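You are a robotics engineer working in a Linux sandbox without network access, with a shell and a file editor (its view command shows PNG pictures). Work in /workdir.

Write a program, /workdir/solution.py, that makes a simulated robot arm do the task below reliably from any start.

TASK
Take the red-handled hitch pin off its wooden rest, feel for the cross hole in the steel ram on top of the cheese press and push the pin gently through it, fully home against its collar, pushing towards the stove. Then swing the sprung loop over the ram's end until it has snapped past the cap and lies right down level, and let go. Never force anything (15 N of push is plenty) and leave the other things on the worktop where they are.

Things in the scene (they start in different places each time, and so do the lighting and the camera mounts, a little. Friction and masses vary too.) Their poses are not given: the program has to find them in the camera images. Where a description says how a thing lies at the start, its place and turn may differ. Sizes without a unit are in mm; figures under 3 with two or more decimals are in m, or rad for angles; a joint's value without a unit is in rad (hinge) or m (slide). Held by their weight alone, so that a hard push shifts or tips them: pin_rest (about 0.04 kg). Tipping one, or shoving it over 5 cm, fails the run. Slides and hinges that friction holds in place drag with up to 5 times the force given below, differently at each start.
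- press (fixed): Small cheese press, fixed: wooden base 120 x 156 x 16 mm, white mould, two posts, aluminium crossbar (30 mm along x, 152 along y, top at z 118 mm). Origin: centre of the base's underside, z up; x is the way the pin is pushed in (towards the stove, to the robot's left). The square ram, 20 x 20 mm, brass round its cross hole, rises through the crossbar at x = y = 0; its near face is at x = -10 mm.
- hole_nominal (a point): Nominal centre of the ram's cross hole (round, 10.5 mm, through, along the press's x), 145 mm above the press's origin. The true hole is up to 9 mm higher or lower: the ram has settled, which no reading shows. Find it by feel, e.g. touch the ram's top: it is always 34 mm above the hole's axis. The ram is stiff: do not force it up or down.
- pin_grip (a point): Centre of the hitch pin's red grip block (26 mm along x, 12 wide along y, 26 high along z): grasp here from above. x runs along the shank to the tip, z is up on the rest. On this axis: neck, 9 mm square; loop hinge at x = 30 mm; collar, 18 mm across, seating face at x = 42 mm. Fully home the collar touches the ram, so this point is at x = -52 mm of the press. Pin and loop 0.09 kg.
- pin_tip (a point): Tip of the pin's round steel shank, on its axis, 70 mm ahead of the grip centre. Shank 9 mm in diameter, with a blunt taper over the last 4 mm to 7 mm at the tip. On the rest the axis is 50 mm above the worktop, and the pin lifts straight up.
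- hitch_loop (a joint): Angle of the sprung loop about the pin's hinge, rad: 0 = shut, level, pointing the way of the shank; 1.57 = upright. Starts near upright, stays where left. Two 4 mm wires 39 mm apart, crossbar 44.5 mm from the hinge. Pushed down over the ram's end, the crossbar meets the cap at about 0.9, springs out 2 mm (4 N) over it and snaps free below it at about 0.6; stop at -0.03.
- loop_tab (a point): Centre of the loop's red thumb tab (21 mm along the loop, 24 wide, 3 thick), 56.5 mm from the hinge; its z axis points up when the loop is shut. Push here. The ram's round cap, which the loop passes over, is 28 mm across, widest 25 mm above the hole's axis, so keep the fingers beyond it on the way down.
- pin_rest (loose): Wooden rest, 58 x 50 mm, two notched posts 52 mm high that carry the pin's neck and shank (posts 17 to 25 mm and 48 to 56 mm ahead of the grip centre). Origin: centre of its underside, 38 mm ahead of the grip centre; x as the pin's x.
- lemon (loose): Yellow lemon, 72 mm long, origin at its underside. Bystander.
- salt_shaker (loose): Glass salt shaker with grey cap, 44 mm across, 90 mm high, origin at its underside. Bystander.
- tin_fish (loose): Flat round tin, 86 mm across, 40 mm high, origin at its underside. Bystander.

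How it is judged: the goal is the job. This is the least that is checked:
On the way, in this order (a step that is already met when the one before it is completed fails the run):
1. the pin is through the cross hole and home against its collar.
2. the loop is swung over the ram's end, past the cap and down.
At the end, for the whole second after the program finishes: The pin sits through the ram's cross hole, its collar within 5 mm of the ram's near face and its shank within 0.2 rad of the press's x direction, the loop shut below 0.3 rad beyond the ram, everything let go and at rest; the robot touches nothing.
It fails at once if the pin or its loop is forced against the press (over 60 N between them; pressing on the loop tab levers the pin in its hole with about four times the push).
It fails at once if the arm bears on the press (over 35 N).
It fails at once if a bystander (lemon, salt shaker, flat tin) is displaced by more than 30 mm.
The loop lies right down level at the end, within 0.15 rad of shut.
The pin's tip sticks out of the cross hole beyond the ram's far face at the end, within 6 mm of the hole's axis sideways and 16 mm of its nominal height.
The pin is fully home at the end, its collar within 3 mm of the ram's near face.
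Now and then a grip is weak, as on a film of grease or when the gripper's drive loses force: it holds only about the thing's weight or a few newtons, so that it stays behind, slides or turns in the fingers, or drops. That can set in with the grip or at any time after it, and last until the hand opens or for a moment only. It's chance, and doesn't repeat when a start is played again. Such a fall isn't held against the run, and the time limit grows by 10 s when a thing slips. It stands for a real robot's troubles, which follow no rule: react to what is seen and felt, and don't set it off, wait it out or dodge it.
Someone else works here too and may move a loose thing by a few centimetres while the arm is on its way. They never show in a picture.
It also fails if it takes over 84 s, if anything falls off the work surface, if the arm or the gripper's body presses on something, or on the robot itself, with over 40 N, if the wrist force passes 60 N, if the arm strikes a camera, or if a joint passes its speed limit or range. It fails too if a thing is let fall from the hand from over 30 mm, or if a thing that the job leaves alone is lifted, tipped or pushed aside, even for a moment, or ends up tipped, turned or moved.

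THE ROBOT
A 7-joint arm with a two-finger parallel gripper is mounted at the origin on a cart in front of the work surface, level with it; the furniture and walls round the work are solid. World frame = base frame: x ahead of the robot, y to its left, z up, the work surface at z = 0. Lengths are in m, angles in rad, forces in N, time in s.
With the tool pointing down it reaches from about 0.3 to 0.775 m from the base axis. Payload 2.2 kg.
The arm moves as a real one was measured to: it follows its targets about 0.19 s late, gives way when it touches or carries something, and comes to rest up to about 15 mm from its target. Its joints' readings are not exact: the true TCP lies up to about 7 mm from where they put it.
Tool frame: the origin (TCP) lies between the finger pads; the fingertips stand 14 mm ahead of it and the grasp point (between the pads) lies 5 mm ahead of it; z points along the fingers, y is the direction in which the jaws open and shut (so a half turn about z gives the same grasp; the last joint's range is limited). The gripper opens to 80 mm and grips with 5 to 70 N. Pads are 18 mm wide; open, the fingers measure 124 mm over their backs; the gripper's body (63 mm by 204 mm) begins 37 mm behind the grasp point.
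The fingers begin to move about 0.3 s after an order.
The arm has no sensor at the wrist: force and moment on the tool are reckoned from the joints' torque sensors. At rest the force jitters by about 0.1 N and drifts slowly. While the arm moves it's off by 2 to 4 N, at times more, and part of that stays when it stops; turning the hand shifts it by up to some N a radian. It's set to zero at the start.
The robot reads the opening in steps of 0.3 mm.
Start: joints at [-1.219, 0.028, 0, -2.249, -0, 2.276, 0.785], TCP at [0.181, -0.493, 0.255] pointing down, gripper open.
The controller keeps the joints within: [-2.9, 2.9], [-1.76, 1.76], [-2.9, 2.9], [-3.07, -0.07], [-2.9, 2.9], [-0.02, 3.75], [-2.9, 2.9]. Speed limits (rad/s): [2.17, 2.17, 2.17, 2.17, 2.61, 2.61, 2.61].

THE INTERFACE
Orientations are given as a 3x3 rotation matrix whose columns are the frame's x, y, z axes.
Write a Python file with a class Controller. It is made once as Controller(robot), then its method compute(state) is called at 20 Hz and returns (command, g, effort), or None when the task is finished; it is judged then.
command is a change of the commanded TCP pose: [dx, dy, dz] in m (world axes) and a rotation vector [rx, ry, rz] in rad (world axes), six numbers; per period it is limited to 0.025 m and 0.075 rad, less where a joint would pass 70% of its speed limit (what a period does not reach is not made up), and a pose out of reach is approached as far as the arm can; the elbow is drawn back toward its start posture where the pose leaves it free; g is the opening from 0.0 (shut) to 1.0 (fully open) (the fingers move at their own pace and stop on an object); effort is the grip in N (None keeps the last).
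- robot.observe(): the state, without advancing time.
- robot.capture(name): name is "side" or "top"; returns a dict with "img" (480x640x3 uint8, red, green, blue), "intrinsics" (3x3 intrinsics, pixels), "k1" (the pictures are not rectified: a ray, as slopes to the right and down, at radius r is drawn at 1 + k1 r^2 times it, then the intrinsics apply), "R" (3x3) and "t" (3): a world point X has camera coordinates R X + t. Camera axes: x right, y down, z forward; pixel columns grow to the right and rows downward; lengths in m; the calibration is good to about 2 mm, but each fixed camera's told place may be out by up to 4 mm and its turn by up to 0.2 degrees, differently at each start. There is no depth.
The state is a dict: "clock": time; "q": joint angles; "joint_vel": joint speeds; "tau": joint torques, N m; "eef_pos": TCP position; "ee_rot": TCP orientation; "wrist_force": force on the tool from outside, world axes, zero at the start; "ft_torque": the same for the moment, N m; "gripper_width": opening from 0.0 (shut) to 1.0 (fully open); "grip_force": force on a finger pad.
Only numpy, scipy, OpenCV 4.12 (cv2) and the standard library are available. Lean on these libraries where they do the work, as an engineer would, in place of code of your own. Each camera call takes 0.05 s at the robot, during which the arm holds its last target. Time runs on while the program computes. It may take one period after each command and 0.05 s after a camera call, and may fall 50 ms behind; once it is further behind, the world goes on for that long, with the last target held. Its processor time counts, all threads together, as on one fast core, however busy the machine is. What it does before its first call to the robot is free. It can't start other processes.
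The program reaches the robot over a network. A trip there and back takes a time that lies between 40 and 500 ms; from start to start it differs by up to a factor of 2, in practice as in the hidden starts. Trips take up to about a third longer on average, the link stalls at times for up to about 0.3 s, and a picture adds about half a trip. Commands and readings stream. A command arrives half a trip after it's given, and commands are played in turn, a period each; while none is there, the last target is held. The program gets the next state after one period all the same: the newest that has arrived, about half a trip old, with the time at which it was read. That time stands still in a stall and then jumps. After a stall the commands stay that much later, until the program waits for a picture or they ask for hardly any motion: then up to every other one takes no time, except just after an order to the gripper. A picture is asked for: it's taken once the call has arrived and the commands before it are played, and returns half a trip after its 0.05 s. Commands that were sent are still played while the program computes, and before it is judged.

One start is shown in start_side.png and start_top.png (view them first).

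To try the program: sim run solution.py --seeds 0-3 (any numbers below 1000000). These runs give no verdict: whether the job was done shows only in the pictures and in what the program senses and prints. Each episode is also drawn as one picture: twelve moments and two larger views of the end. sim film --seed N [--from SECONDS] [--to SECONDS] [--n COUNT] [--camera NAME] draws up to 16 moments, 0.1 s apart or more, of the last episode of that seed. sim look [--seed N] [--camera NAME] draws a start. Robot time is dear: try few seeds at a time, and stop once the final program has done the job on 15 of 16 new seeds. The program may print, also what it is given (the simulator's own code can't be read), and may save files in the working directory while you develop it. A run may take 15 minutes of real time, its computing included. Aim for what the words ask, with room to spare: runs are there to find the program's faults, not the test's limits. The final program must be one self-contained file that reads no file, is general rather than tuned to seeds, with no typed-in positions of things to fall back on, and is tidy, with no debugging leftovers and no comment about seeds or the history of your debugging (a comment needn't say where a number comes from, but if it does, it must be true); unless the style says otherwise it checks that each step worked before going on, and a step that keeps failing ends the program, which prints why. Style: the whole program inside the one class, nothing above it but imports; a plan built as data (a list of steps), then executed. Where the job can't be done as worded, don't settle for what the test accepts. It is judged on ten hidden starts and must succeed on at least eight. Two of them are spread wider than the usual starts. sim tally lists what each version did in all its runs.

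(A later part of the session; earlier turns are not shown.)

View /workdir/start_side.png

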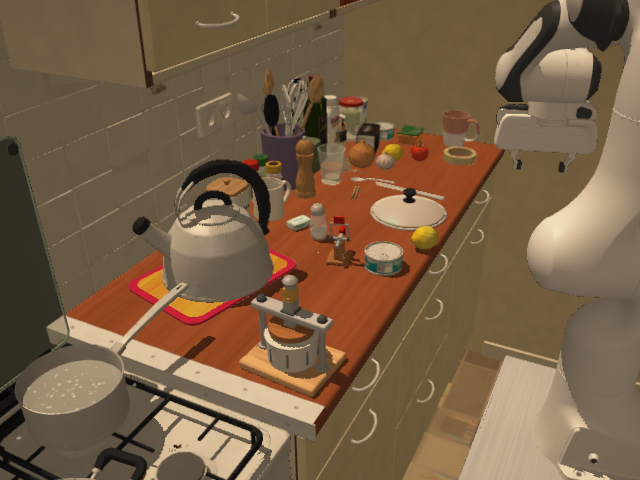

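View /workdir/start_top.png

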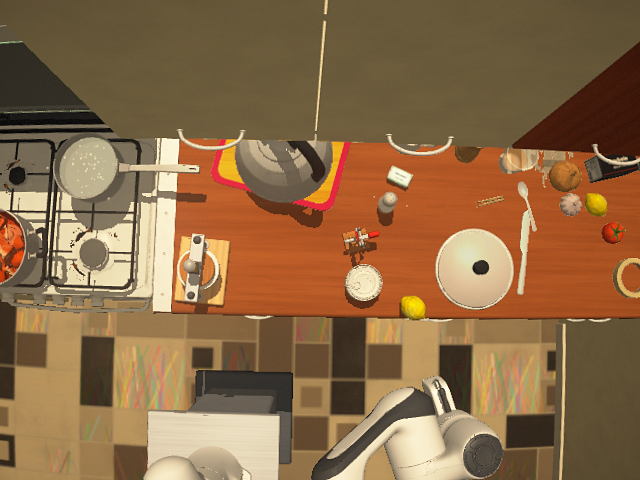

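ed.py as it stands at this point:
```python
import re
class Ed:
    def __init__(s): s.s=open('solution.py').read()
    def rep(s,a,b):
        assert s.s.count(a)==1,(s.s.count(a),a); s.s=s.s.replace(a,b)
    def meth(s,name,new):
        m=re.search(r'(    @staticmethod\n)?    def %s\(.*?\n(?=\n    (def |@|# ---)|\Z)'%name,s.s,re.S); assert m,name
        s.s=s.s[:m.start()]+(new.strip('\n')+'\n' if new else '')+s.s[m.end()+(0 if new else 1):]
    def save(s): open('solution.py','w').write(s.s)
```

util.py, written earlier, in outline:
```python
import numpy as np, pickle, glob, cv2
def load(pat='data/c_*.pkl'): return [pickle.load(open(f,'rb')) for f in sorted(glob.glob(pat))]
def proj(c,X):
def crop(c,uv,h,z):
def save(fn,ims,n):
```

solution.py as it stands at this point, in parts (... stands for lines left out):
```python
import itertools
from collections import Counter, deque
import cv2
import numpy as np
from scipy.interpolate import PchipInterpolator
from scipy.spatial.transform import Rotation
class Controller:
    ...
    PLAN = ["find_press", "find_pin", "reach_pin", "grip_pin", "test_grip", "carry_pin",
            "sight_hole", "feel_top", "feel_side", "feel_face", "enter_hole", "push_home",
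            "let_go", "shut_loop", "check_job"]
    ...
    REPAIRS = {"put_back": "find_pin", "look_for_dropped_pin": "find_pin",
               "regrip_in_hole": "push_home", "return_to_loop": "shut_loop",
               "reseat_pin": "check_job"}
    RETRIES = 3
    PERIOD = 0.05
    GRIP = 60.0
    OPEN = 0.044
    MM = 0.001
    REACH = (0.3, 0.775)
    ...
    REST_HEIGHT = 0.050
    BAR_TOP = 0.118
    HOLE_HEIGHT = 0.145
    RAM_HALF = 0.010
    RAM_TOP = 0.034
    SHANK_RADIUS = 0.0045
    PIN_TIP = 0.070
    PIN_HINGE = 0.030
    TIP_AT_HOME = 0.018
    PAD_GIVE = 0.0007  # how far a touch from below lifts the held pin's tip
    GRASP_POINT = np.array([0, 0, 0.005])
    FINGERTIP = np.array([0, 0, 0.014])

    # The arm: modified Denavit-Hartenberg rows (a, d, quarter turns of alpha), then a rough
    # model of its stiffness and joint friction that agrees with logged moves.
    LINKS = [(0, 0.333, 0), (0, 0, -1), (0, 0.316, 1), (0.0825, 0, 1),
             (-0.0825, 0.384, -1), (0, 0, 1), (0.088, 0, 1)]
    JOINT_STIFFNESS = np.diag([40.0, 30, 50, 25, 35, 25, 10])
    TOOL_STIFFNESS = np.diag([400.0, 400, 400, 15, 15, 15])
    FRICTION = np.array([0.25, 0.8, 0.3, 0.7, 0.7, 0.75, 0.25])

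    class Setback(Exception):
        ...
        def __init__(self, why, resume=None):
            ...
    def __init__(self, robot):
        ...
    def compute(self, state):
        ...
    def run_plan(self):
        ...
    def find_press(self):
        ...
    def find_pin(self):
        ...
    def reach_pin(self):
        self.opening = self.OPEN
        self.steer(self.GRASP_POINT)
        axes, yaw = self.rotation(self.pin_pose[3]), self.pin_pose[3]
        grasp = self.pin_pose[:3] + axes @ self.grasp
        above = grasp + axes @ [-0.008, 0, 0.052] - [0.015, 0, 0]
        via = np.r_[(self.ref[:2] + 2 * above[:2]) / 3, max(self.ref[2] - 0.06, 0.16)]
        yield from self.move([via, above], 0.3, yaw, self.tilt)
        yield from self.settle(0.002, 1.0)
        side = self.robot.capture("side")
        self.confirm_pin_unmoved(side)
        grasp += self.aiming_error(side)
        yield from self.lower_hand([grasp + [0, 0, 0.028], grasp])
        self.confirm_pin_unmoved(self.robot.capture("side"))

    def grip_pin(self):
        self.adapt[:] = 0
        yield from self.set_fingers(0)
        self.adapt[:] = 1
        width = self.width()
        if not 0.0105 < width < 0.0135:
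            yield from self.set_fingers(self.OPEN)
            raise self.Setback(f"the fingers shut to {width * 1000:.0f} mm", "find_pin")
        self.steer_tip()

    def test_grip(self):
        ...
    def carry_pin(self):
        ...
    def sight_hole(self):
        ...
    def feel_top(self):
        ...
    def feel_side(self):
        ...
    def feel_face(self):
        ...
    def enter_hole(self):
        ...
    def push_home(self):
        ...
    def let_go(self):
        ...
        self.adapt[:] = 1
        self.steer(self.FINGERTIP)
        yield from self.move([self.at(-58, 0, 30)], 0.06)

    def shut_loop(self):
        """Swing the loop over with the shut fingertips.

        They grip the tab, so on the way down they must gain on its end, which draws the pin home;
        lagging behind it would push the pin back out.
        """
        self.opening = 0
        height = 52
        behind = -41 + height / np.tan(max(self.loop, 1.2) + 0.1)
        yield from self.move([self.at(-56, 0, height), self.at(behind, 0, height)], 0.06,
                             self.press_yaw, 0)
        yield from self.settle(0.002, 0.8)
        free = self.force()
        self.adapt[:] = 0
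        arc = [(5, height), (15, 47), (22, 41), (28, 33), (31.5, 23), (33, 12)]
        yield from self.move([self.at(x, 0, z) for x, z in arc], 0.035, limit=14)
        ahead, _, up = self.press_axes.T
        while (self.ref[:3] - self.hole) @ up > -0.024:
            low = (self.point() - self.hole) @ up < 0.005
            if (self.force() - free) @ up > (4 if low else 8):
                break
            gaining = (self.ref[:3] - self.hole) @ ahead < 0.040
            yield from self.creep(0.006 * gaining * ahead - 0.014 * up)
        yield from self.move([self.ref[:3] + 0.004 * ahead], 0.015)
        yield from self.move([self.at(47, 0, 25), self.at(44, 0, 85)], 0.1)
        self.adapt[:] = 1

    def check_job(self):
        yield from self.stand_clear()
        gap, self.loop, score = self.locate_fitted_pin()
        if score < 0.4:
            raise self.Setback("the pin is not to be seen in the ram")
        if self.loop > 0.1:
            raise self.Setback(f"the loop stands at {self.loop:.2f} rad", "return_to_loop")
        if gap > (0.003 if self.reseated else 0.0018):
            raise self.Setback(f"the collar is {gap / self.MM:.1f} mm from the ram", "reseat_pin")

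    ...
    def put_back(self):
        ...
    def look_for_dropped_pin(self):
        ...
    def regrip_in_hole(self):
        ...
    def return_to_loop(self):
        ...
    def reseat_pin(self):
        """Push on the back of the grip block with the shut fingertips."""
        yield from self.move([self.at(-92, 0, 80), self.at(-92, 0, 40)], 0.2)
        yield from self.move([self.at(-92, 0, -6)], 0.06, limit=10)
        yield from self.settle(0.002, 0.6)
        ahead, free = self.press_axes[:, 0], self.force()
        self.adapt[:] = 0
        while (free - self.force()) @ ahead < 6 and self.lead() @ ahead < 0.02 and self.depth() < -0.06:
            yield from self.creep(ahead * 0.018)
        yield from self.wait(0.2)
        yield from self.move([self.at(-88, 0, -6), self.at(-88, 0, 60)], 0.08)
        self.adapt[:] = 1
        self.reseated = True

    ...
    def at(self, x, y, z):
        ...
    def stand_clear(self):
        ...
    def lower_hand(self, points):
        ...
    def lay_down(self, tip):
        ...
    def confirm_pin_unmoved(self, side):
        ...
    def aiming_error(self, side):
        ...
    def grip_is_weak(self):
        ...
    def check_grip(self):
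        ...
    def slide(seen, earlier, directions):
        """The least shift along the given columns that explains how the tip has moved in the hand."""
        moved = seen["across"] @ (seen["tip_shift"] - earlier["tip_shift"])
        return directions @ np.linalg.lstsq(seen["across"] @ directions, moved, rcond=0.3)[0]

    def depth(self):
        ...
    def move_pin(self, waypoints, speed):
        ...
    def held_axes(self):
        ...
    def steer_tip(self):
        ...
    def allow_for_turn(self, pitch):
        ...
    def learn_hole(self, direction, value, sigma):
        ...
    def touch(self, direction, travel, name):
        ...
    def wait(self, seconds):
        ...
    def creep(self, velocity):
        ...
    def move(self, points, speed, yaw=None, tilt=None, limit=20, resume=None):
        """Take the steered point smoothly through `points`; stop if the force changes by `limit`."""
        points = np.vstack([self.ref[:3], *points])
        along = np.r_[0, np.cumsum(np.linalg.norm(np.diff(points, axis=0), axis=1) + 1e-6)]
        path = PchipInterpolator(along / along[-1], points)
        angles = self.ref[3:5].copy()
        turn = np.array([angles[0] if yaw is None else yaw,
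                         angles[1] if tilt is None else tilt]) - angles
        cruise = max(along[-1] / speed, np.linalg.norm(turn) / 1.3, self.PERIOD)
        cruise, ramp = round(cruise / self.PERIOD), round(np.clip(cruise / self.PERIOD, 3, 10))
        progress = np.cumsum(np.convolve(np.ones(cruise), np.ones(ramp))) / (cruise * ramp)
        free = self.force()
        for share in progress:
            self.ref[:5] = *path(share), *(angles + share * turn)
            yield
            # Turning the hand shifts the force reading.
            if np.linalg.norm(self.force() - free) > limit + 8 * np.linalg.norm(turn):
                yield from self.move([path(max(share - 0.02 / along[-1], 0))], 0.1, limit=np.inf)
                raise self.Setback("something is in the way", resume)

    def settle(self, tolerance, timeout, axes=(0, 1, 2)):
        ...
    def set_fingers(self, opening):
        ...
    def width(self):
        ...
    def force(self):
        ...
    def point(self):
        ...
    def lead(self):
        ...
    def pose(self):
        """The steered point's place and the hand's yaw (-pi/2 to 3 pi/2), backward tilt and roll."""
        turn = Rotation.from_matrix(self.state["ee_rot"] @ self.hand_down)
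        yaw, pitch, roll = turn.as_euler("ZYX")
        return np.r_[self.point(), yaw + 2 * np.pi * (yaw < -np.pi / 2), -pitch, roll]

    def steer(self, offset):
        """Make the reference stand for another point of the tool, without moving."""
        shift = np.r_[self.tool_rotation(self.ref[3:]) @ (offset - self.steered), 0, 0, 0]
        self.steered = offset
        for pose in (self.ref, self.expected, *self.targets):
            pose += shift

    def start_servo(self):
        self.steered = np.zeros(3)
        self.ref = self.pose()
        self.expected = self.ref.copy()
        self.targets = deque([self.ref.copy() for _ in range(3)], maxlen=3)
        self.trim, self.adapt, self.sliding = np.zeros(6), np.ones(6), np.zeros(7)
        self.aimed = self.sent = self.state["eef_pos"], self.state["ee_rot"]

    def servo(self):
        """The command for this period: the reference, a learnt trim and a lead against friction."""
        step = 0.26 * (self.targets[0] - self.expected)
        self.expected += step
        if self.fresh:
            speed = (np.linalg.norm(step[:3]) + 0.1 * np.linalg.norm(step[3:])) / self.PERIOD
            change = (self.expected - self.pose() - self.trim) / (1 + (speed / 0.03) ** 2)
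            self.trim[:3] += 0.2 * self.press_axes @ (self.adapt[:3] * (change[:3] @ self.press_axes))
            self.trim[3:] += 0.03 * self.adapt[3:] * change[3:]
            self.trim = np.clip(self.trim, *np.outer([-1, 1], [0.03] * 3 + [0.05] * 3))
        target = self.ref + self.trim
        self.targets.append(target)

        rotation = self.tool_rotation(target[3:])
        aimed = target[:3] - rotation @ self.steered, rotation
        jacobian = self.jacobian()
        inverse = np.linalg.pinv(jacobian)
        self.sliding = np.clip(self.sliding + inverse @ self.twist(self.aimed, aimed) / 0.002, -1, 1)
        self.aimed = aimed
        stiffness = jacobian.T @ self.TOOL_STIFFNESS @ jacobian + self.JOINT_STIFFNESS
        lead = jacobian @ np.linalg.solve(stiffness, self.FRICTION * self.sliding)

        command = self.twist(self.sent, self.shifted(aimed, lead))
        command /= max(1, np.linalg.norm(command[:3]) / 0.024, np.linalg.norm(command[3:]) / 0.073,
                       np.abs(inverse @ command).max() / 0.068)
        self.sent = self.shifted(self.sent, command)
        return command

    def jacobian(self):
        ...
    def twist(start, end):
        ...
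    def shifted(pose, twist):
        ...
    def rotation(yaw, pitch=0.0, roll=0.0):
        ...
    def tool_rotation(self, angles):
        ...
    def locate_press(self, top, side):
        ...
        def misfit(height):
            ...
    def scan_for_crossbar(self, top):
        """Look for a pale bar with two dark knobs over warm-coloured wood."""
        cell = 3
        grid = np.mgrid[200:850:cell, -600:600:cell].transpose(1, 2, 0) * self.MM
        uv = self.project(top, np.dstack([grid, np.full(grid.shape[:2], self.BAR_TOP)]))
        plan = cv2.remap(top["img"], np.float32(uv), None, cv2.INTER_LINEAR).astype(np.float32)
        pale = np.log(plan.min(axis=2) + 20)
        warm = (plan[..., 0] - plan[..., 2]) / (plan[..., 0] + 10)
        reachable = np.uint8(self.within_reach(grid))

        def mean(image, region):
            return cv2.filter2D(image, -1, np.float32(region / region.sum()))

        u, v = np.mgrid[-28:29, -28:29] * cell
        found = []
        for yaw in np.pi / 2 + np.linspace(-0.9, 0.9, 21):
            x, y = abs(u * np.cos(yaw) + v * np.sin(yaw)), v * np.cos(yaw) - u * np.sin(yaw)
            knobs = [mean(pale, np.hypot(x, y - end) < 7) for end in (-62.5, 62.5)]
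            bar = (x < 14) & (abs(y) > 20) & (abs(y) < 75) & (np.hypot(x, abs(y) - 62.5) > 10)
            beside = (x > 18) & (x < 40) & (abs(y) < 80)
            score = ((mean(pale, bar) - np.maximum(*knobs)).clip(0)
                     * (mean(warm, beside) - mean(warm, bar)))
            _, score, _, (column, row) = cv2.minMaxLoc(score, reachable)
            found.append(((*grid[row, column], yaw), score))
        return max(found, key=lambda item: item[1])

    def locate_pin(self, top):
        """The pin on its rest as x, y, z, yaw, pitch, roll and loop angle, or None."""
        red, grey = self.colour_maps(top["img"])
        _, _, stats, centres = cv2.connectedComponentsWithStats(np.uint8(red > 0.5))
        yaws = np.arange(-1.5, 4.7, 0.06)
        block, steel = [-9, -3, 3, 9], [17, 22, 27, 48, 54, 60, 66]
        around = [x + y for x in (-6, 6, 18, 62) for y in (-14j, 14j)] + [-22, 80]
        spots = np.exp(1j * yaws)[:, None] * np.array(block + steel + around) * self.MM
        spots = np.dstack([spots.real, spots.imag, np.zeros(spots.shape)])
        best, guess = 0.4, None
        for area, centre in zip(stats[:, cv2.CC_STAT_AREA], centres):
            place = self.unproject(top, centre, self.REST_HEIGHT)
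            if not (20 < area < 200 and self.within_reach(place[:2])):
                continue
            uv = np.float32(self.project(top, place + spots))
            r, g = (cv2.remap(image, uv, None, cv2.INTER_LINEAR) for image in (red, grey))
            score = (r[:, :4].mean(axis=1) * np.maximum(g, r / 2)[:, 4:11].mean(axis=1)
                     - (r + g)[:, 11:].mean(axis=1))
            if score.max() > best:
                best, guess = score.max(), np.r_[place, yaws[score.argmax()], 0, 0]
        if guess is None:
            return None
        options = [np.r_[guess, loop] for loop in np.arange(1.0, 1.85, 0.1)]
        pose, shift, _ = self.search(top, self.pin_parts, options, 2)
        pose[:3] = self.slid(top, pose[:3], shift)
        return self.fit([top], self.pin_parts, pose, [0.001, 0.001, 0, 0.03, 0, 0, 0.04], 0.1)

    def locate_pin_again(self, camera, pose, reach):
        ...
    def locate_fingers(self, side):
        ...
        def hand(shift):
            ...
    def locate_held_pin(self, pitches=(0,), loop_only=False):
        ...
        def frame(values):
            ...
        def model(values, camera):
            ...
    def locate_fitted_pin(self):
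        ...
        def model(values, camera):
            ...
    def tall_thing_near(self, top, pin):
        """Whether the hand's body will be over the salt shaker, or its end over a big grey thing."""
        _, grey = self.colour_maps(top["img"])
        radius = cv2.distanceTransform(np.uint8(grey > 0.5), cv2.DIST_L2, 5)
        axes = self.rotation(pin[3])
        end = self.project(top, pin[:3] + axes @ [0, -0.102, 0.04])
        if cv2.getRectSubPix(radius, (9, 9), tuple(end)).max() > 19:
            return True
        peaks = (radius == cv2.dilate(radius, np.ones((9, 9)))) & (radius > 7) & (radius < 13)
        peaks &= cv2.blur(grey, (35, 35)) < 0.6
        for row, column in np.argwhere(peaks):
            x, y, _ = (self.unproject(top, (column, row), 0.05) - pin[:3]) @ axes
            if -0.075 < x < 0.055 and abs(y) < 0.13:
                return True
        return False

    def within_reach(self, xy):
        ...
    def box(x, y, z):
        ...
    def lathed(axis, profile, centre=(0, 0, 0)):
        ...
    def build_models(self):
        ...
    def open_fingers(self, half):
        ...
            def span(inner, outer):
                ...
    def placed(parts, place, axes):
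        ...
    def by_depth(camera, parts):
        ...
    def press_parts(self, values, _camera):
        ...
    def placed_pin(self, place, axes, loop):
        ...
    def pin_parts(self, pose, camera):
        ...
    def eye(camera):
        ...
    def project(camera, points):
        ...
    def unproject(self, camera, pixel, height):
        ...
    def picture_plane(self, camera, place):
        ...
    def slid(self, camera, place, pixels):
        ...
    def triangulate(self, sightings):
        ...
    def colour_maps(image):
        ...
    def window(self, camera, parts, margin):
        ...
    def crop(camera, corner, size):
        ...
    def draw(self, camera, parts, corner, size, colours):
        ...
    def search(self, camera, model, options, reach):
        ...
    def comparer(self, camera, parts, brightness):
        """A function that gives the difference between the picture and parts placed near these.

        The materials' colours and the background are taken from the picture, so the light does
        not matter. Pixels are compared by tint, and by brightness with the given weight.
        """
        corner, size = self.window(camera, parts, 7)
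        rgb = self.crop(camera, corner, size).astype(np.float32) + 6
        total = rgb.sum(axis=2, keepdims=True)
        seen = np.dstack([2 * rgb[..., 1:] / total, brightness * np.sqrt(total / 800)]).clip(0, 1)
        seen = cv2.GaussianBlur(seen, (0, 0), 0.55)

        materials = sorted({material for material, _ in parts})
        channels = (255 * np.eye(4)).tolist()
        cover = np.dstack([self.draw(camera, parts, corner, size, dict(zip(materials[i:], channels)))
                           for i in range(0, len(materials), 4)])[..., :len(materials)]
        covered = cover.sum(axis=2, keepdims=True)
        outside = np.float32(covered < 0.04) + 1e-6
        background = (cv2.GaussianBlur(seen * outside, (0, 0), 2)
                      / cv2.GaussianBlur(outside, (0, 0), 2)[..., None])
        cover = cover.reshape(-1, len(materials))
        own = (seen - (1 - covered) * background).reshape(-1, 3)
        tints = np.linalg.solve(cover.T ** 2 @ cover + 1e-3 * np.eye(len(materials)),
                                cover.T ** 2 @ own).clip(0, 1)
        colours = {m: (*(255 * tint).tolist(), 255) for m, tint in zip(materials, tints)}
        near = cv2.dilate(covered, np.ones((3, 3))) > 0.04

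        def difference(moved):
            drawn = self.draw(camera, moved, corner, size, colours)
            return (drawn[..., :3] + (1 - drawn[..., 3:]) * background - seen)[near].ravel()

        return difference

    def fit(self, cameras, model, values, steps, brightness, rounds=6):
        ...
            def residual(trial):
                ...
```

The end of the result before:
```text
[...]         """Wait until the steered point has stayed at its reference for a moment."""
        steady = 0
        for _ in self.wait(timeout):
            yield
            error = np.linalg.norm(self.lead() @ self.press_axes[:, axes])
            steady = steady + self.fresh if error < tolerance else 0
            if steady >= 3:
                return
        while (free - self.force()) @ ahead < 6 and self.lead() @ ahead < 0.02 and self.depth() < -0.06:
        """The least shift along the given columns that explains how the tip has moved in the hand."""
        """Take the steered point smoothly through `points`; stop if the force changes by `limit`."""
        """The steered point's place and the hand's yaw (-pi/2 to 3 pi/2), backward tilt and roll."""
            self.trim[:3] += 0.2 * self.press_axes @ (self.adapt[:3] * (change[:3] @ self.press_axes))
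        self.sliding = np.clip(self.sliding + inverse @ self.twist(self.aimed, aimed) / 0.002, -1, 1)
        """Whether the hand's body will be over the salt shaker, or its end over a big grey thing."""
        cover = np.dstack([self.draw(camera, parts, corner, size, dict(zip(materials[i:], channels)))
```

```bash
cd /workdir; python3 - <<'E'
from ed import Ed
e=Ed()
e.rep('''    # The arm: modified Denavit-Hartenberg rows (a, d, quarter turns of alpha), then a rough
    # model of its stiffness and joint friction that agrees with logged moves.''','''    # The arm: modified Denavit-Hartenberg rows (a, d, quarter turns of alpha), a rough model of
    # its stiffness, and the joint friction (N m) that the servo makes up for.''')
e.rep("They grip the tab, so on the way down they must gain on its end, which draws the pin home;\n        lagging","They stick to the tab, so on the way down they must gain on its end, which draws the pin\n        home; lagging")
e.rep("self.move([via, above], 0.3,","self.move([via, above + [0, 0, 0.035], above], 0.3,")
e.rep("for x, z in arc], 0.035, limit=14)","for x, z in arc], 0.035,\n                             limit=14, resume=\"check_job\")")
a='''        if self.loop > 0.1:
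            raise self.Setback(f"the loop stands at {self.loop:.2f} rad", "return_to_loop")
'''
b='''        if gap > (0.003 if self.reseated else 0.0018):
            raise self.Setback(f"the collar is {gap / self.MM:.1f} mm from the ram", "reseat_pin")
'''
e.rep(a+b,b+a)
e.rep("self.ref[:5] = *path(share), *(angles + share * turn)","self.ref[:] = *path(share), *(angles + share * turn), 0")
e.rep('''        while (free - self.force()) @ ahead < 6 and self.lead() @ ahead < 0.02 and self.depth() < -0.06:''','''        while ((free - self.force()) @ ahead < 6 and self.lead() @ ahead < 0.02
               and self.depth() < -0.06):''')
e.rep("The least shift along the given columns that explains how the tip has moved in the hand.","The least shift along these columns that explains how the tip has moved in the hand.")
e.rep("Take the steered point smoothly through `points`; stop if the force changes by `limit`.","Take the steered point through `points`; back off if the force changes by `limit`.")
e.rep("The steered point's place and the hand's yaw (-pi/2 to 3 pi/2), backward tilt and roll.","The steered point's place, and the hand's yaw, backward tilt and roll.")
e.rep("self.trim[:3] += 0.2 * self.press_axes @ (self.adapt[:3] * (change[:3] @ self.press_axes))","axes = self.press_axes\n            self.trim[:3] += 0.2 * axes @ (self.adapt[:3] * (change[:3] @ axes))")
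e.rep("        self.sliding = np.clip(self.sliding + inverse @ self.twist(self.aimed, aimed) / 0.002, -1, 1)","        joint_steps = inverse @ self.twist(self.aimed, aimed)\n        self.sliding = np.clip(self.sliding + joint_steps / 0.002, -1, 1)")
e.rep("Whether the hand's body will be over the salt shaker, or its end over a big grey thing.","Whether the hand will be over the salt shaker, or its far end over a big grey thing.")
e.rep('''np.dstack([self.draw(camera, parts, corner, size, dict(zip(materials[i:], channels)))
                           for i in range(0, len(materials), 4)])[..., :len(materials)]''','''np.dstack([
            self.draw(camera, parts, corner, size, dict(zip(materials[i:], channels)))
            for i in range(0, len(materials), 4)])[..., :len(materials)]''')
e.rep('''    def start_servo(self):
''','''    def start_servo(self):
        """`ref` is the wanted pose, `trim` its learnt correction, `adapt` where that may change
        (along the press's axes, then the angles), and `sliding` the way each joint is going."""
''')
e.rep('{width * 1000:.0f}','{width / self.MM:.0f}')
e.save()
E
awk 'length>100' solution.py; cat solution.py devtail.py | sed 's/> 3.25 and/> 2.8 and/' > injC.py; sim run injC.py --seeds 102 | grep -v drawn
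```

```text
seed 102: ran (41.81 s, 0.72 s of it while the program computed)
  peaks (forces smoothed over 0.04 s; joint_speed as a share of its limit): {'wrist_N': 10.04, 'joint_speed': 0.4}
  printed:
    log 15954_5640
     again [ -2.3 -10.9] 0.79; press [0.518 0.07  0.149] 1.425 pin [ 0.528 -0.165  2.606  1.352] side 0.79 tilt 0.05 [-0.002  0.     0.004]
     again [-0.1  0.3] 0.8; fingers [ 0.8 -0.7] 1.17; aim [0.2 2.7 2.2]; again [0.2 0.3] 0.8; test_grip held [ 0.1 -0.2] pitch 0.000 loop 1.36 score 0.85
     test_grip held [-0.7 -0.5] pitch -0.000 loop 1.36 score 0.87
     sight_hole held [4.1 0.9] pitch 0.014 loop 1.36 score 0.85
     feel_top innov -1.0; feel_side innov 0.5; feel_face innov 1.4; enter_hole [-4.6 -0.1  0.7] push_home [18.2 -0.1 -0.1] fitted [ 0.617 -0.03   0.886]
    The pin is home and its loop is shut.
    find_p@0.0 find_p@0.7 reach_@0.8 grip_p@6.7 test_g@7.8 carry_@9.3 sight_@11.5 feel_t@12.0 feel_s@15.6 feel_f@19.2 enter_@22.8 push_h@25.3 let_go@28.5 shut_l@30.2 check_@38.3
1 run
```

```bash
cd /workdir; sim run solution.py --seeds 1000-1007; sim tally | tail -2
```

```text
seed 1000: ran (42.93 s, 0.62 s of it while the program computed)
  peaks (forces smoothed over 0.04 s; joint_speed as a share of its limit): {'wrist_N': 10.13, 'joint_speed': 0.43}
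  printed:
    The pin is home and its loop is shut.
seed 1001: ran (43.38 s, 0.59 s of it while the program computed)
  peaks (forces smoothed over 0.04 s; joint_speed as a share of its limit): {'wrist_N': 10.34, 'joint_speed': 0.4}
  printed:
    sight_hole: the pin has turned by 0.07 rad; going on with sight_hole.
    The pin is home and its loop is shut.
seed 1002: ran (44.05 s, 0.58 s of it while the program computed)
  peaks (forces smoothed over 0.04 s; joint_speed as a share of its limit): {'wrist_N': 10.44, 'joint_speed': 0.42}
  printed:
    The pin is home and its loop is shut.
seed 1003: ran (46.17 s, 0.53 s of it while the program computed)
  peaks (forces smoothed over 0.04 s; joint_speed as a share of its limit): {'wrist_N': 10.67, 'joint_speed': 0.42}
  printed:
    test_grip: the grip is weak; going on with grip_pin.
    The pin is home and its loop is shut.
seed 1004: ran (40.39 s, 0.61 s of it while the program computed)
  peaks (forces smoothed over 0.04 s; joint_speed as a share of its limit): {'wrist_N': 9.09, 'joint_speed': 0.41}
  printed:
    The pin is home and its loop is shut.
seed 1005: ran (42.44 s, 0.59 s of it while the program computed)
  peaks (forces smoothed over 0.04 s; joint_speed as a share of its limit): {'wrist_N': 9.92, 'joint_speed': 0.43}
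  printed:
    The pin is home and its loop is shut.
seed 1006: ran (44.35 s, 0.62 s of it while the program computed)
  peaks (forces smoothed over 0.04 s; joint_speed as a share of its limit): {'wrist_N': 10.89, 'joint_speed': 0.4}
  printed:
    The pin is home and its loop is shut.
seed 1007: ran (44.81 s, 0.53 s of it while the program computed)
  peaks (forces smoothed over 0.04 s; joint_speed as a share of its limit): {'wrist_N': 11.03, 'joint_speed': 0.39}
  printed:
    The pin is home and its loop is shut.
seed 1000 drawn, picture: /workdir/pics/film_44_1000.png
seed 1001 drawn, picture: /workdir/pics/film_44_1001.png
seed 1002 drawn, picture: /workdir/pics/film_44_1002.png
seed 1003 drawn, picture: /workdir/pics/film_44_1003.png
seed 1004 drawn, picture: /workdir/pics/film_44_1004.png
seed 1005 drawn, picture: /workdir/pics/film_44_1005.png
seed 1006 drawn, picture: /workdir/pics/film_44_1006.png
seed 1007 drawn, picture: /workdir/pics/film_44_1007.png
8 run
version 11, injC.py: 1 runs, on seeds 102; peak wrist force 10 N, highest fall 1 mm, largest shift of a thing to be left alone 1 mm
version 12, solution.py as it stands: 8 runs, on seeds 1000-1007; peak wrist force 11 N, highest fall 2 mm, largest shift of a thing to be left alone 2 mm
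```

```bash
cd /workdir; sim run solution.py --seeds 1008-1015 | grep -v drawn; sim tally | tail -1; python3 -c "
from util import *
ims=[]
for s in range(1000,1016):
    im=cv2.imread(glob.glob('pics/film_*_%d.png'%s)[0])[...,::-1]
    a=np.hstack([im[835:965,120:300],im[860:990,790:930]]); a=cv2.resize(a,None,fx=2,fy=2,interpolation=cv2.INTER_CUBIC); cv2.putText(a,str(s),(5,20),0,.7,(255,255,255),2); ims.append(a)
save('a.png',ims,3)"
```

View /workdir/a.png

```text
seed 1008: ran (42.18 s, 0.61 s of it while the program computed)
  peaks (forces smoothed over 0.04 s; joint_speed as a share of its limit): {'wrist_N': 9.46, 'joint_speed': 0.43}
  printed:
    The pin is home and its loop is shut.
seed 1009: ran (42.25 s, 0.57 s of it while the program computed)
  peaks (forces smoothed over 0.04 s; joint_speed as a share of its limit): {'wrist_N': 10.8, 'joint_speed': 0.39}
  printed:
    The pin is home and its loop is shut.
seed 1010: ran (42.3 s, 0.64 s of it while the program computed)
  peaks (forces smoothed over 0.04 s; joint_speed as a share of its limit): {'wrist_N': 10.88, 'joint_speed': 0.39}
  printed:
    The pin is home and its loop is shut.
seed 1011: ran (44.43 s, 0.58 s of it while the program computed)
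  peaks (forces smoothed over 0.04 s; joint_speed as a share of its limit): {'wrist_N': 10.55, 'joint_speed': 0.44}
  printed:
    The pin is home and its loop is shut.
seed 1012: ran (60.07 s, 0.56 s of it while the program computed)
  peaks (forces smoothed over 0.04 s; joint_speed as a share of its limit): {'wrist_N': 9.26, 'joint_speed': 0.51}
  printed:
    test_grip: the pin did not come along; going on with find_pin.
    test_grip: the grip is weak; going on with grip_pin.
    test_grip: the grip is weak; going on with grip_pin.
    The pin is home and its loop is shut.
seed 1013: ran (40.98 s, 0.58 s of it while the program computed)
  peaks (forces smoothed over 0.04 s; joint_speed as a share of its limit): {'wrist_N': 9.3, 'joint_speed': 0.41}
  printed:
    The pin is home and its loop is shut.
seed 1014: ran (44.12 s, 0.55 s of it while the program computed)
  peaks (forces smoothed over 0.04 s; joint_speed as a share of its limit): {'wrist_N': 9.33, 'joint_speed': 0.43}
  printed:
    The pin is home and its loop is shut.
seed 1015: ran (42.69 s, 0.64 s of it while the program computed)
  peaks (forces smoothed over 0.04 s; joint_speed as a share of its limit): {'wrist_N': 9.6, 'joint_speed': 0.39}
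  printed:
    The pin is home and its loop is shut.
8 run
version 12, solution.py as it stands: 16 runs, on seeds 1000-1015; peak wrist force 11 N, highest fall 2 mm, largest shift of a thing to be left alone 4 mm
```

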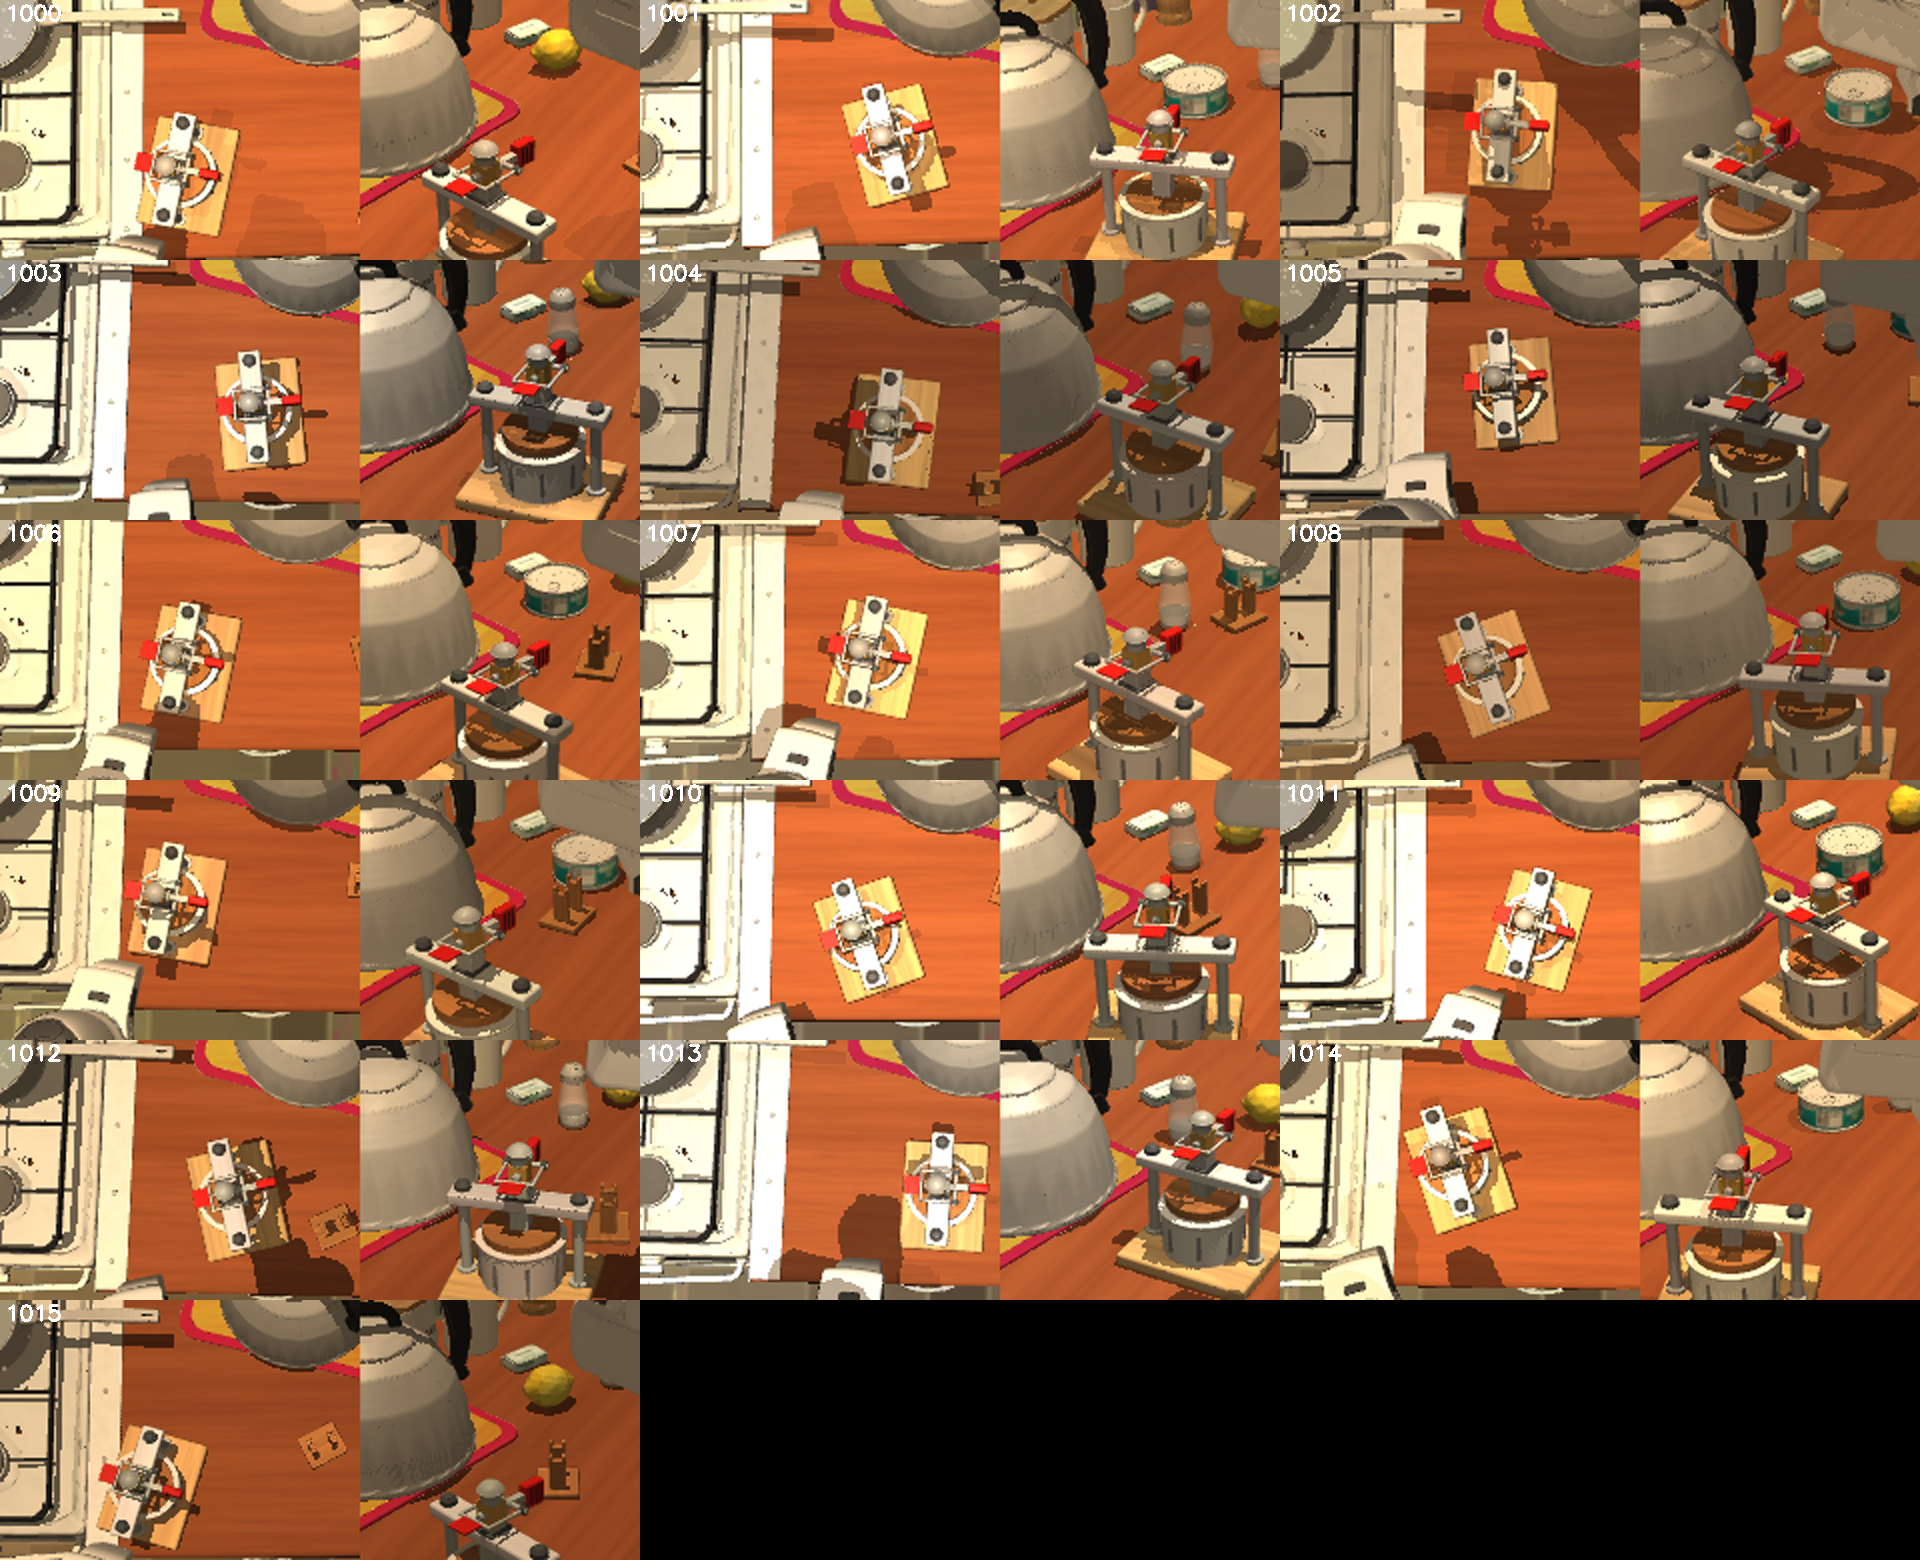

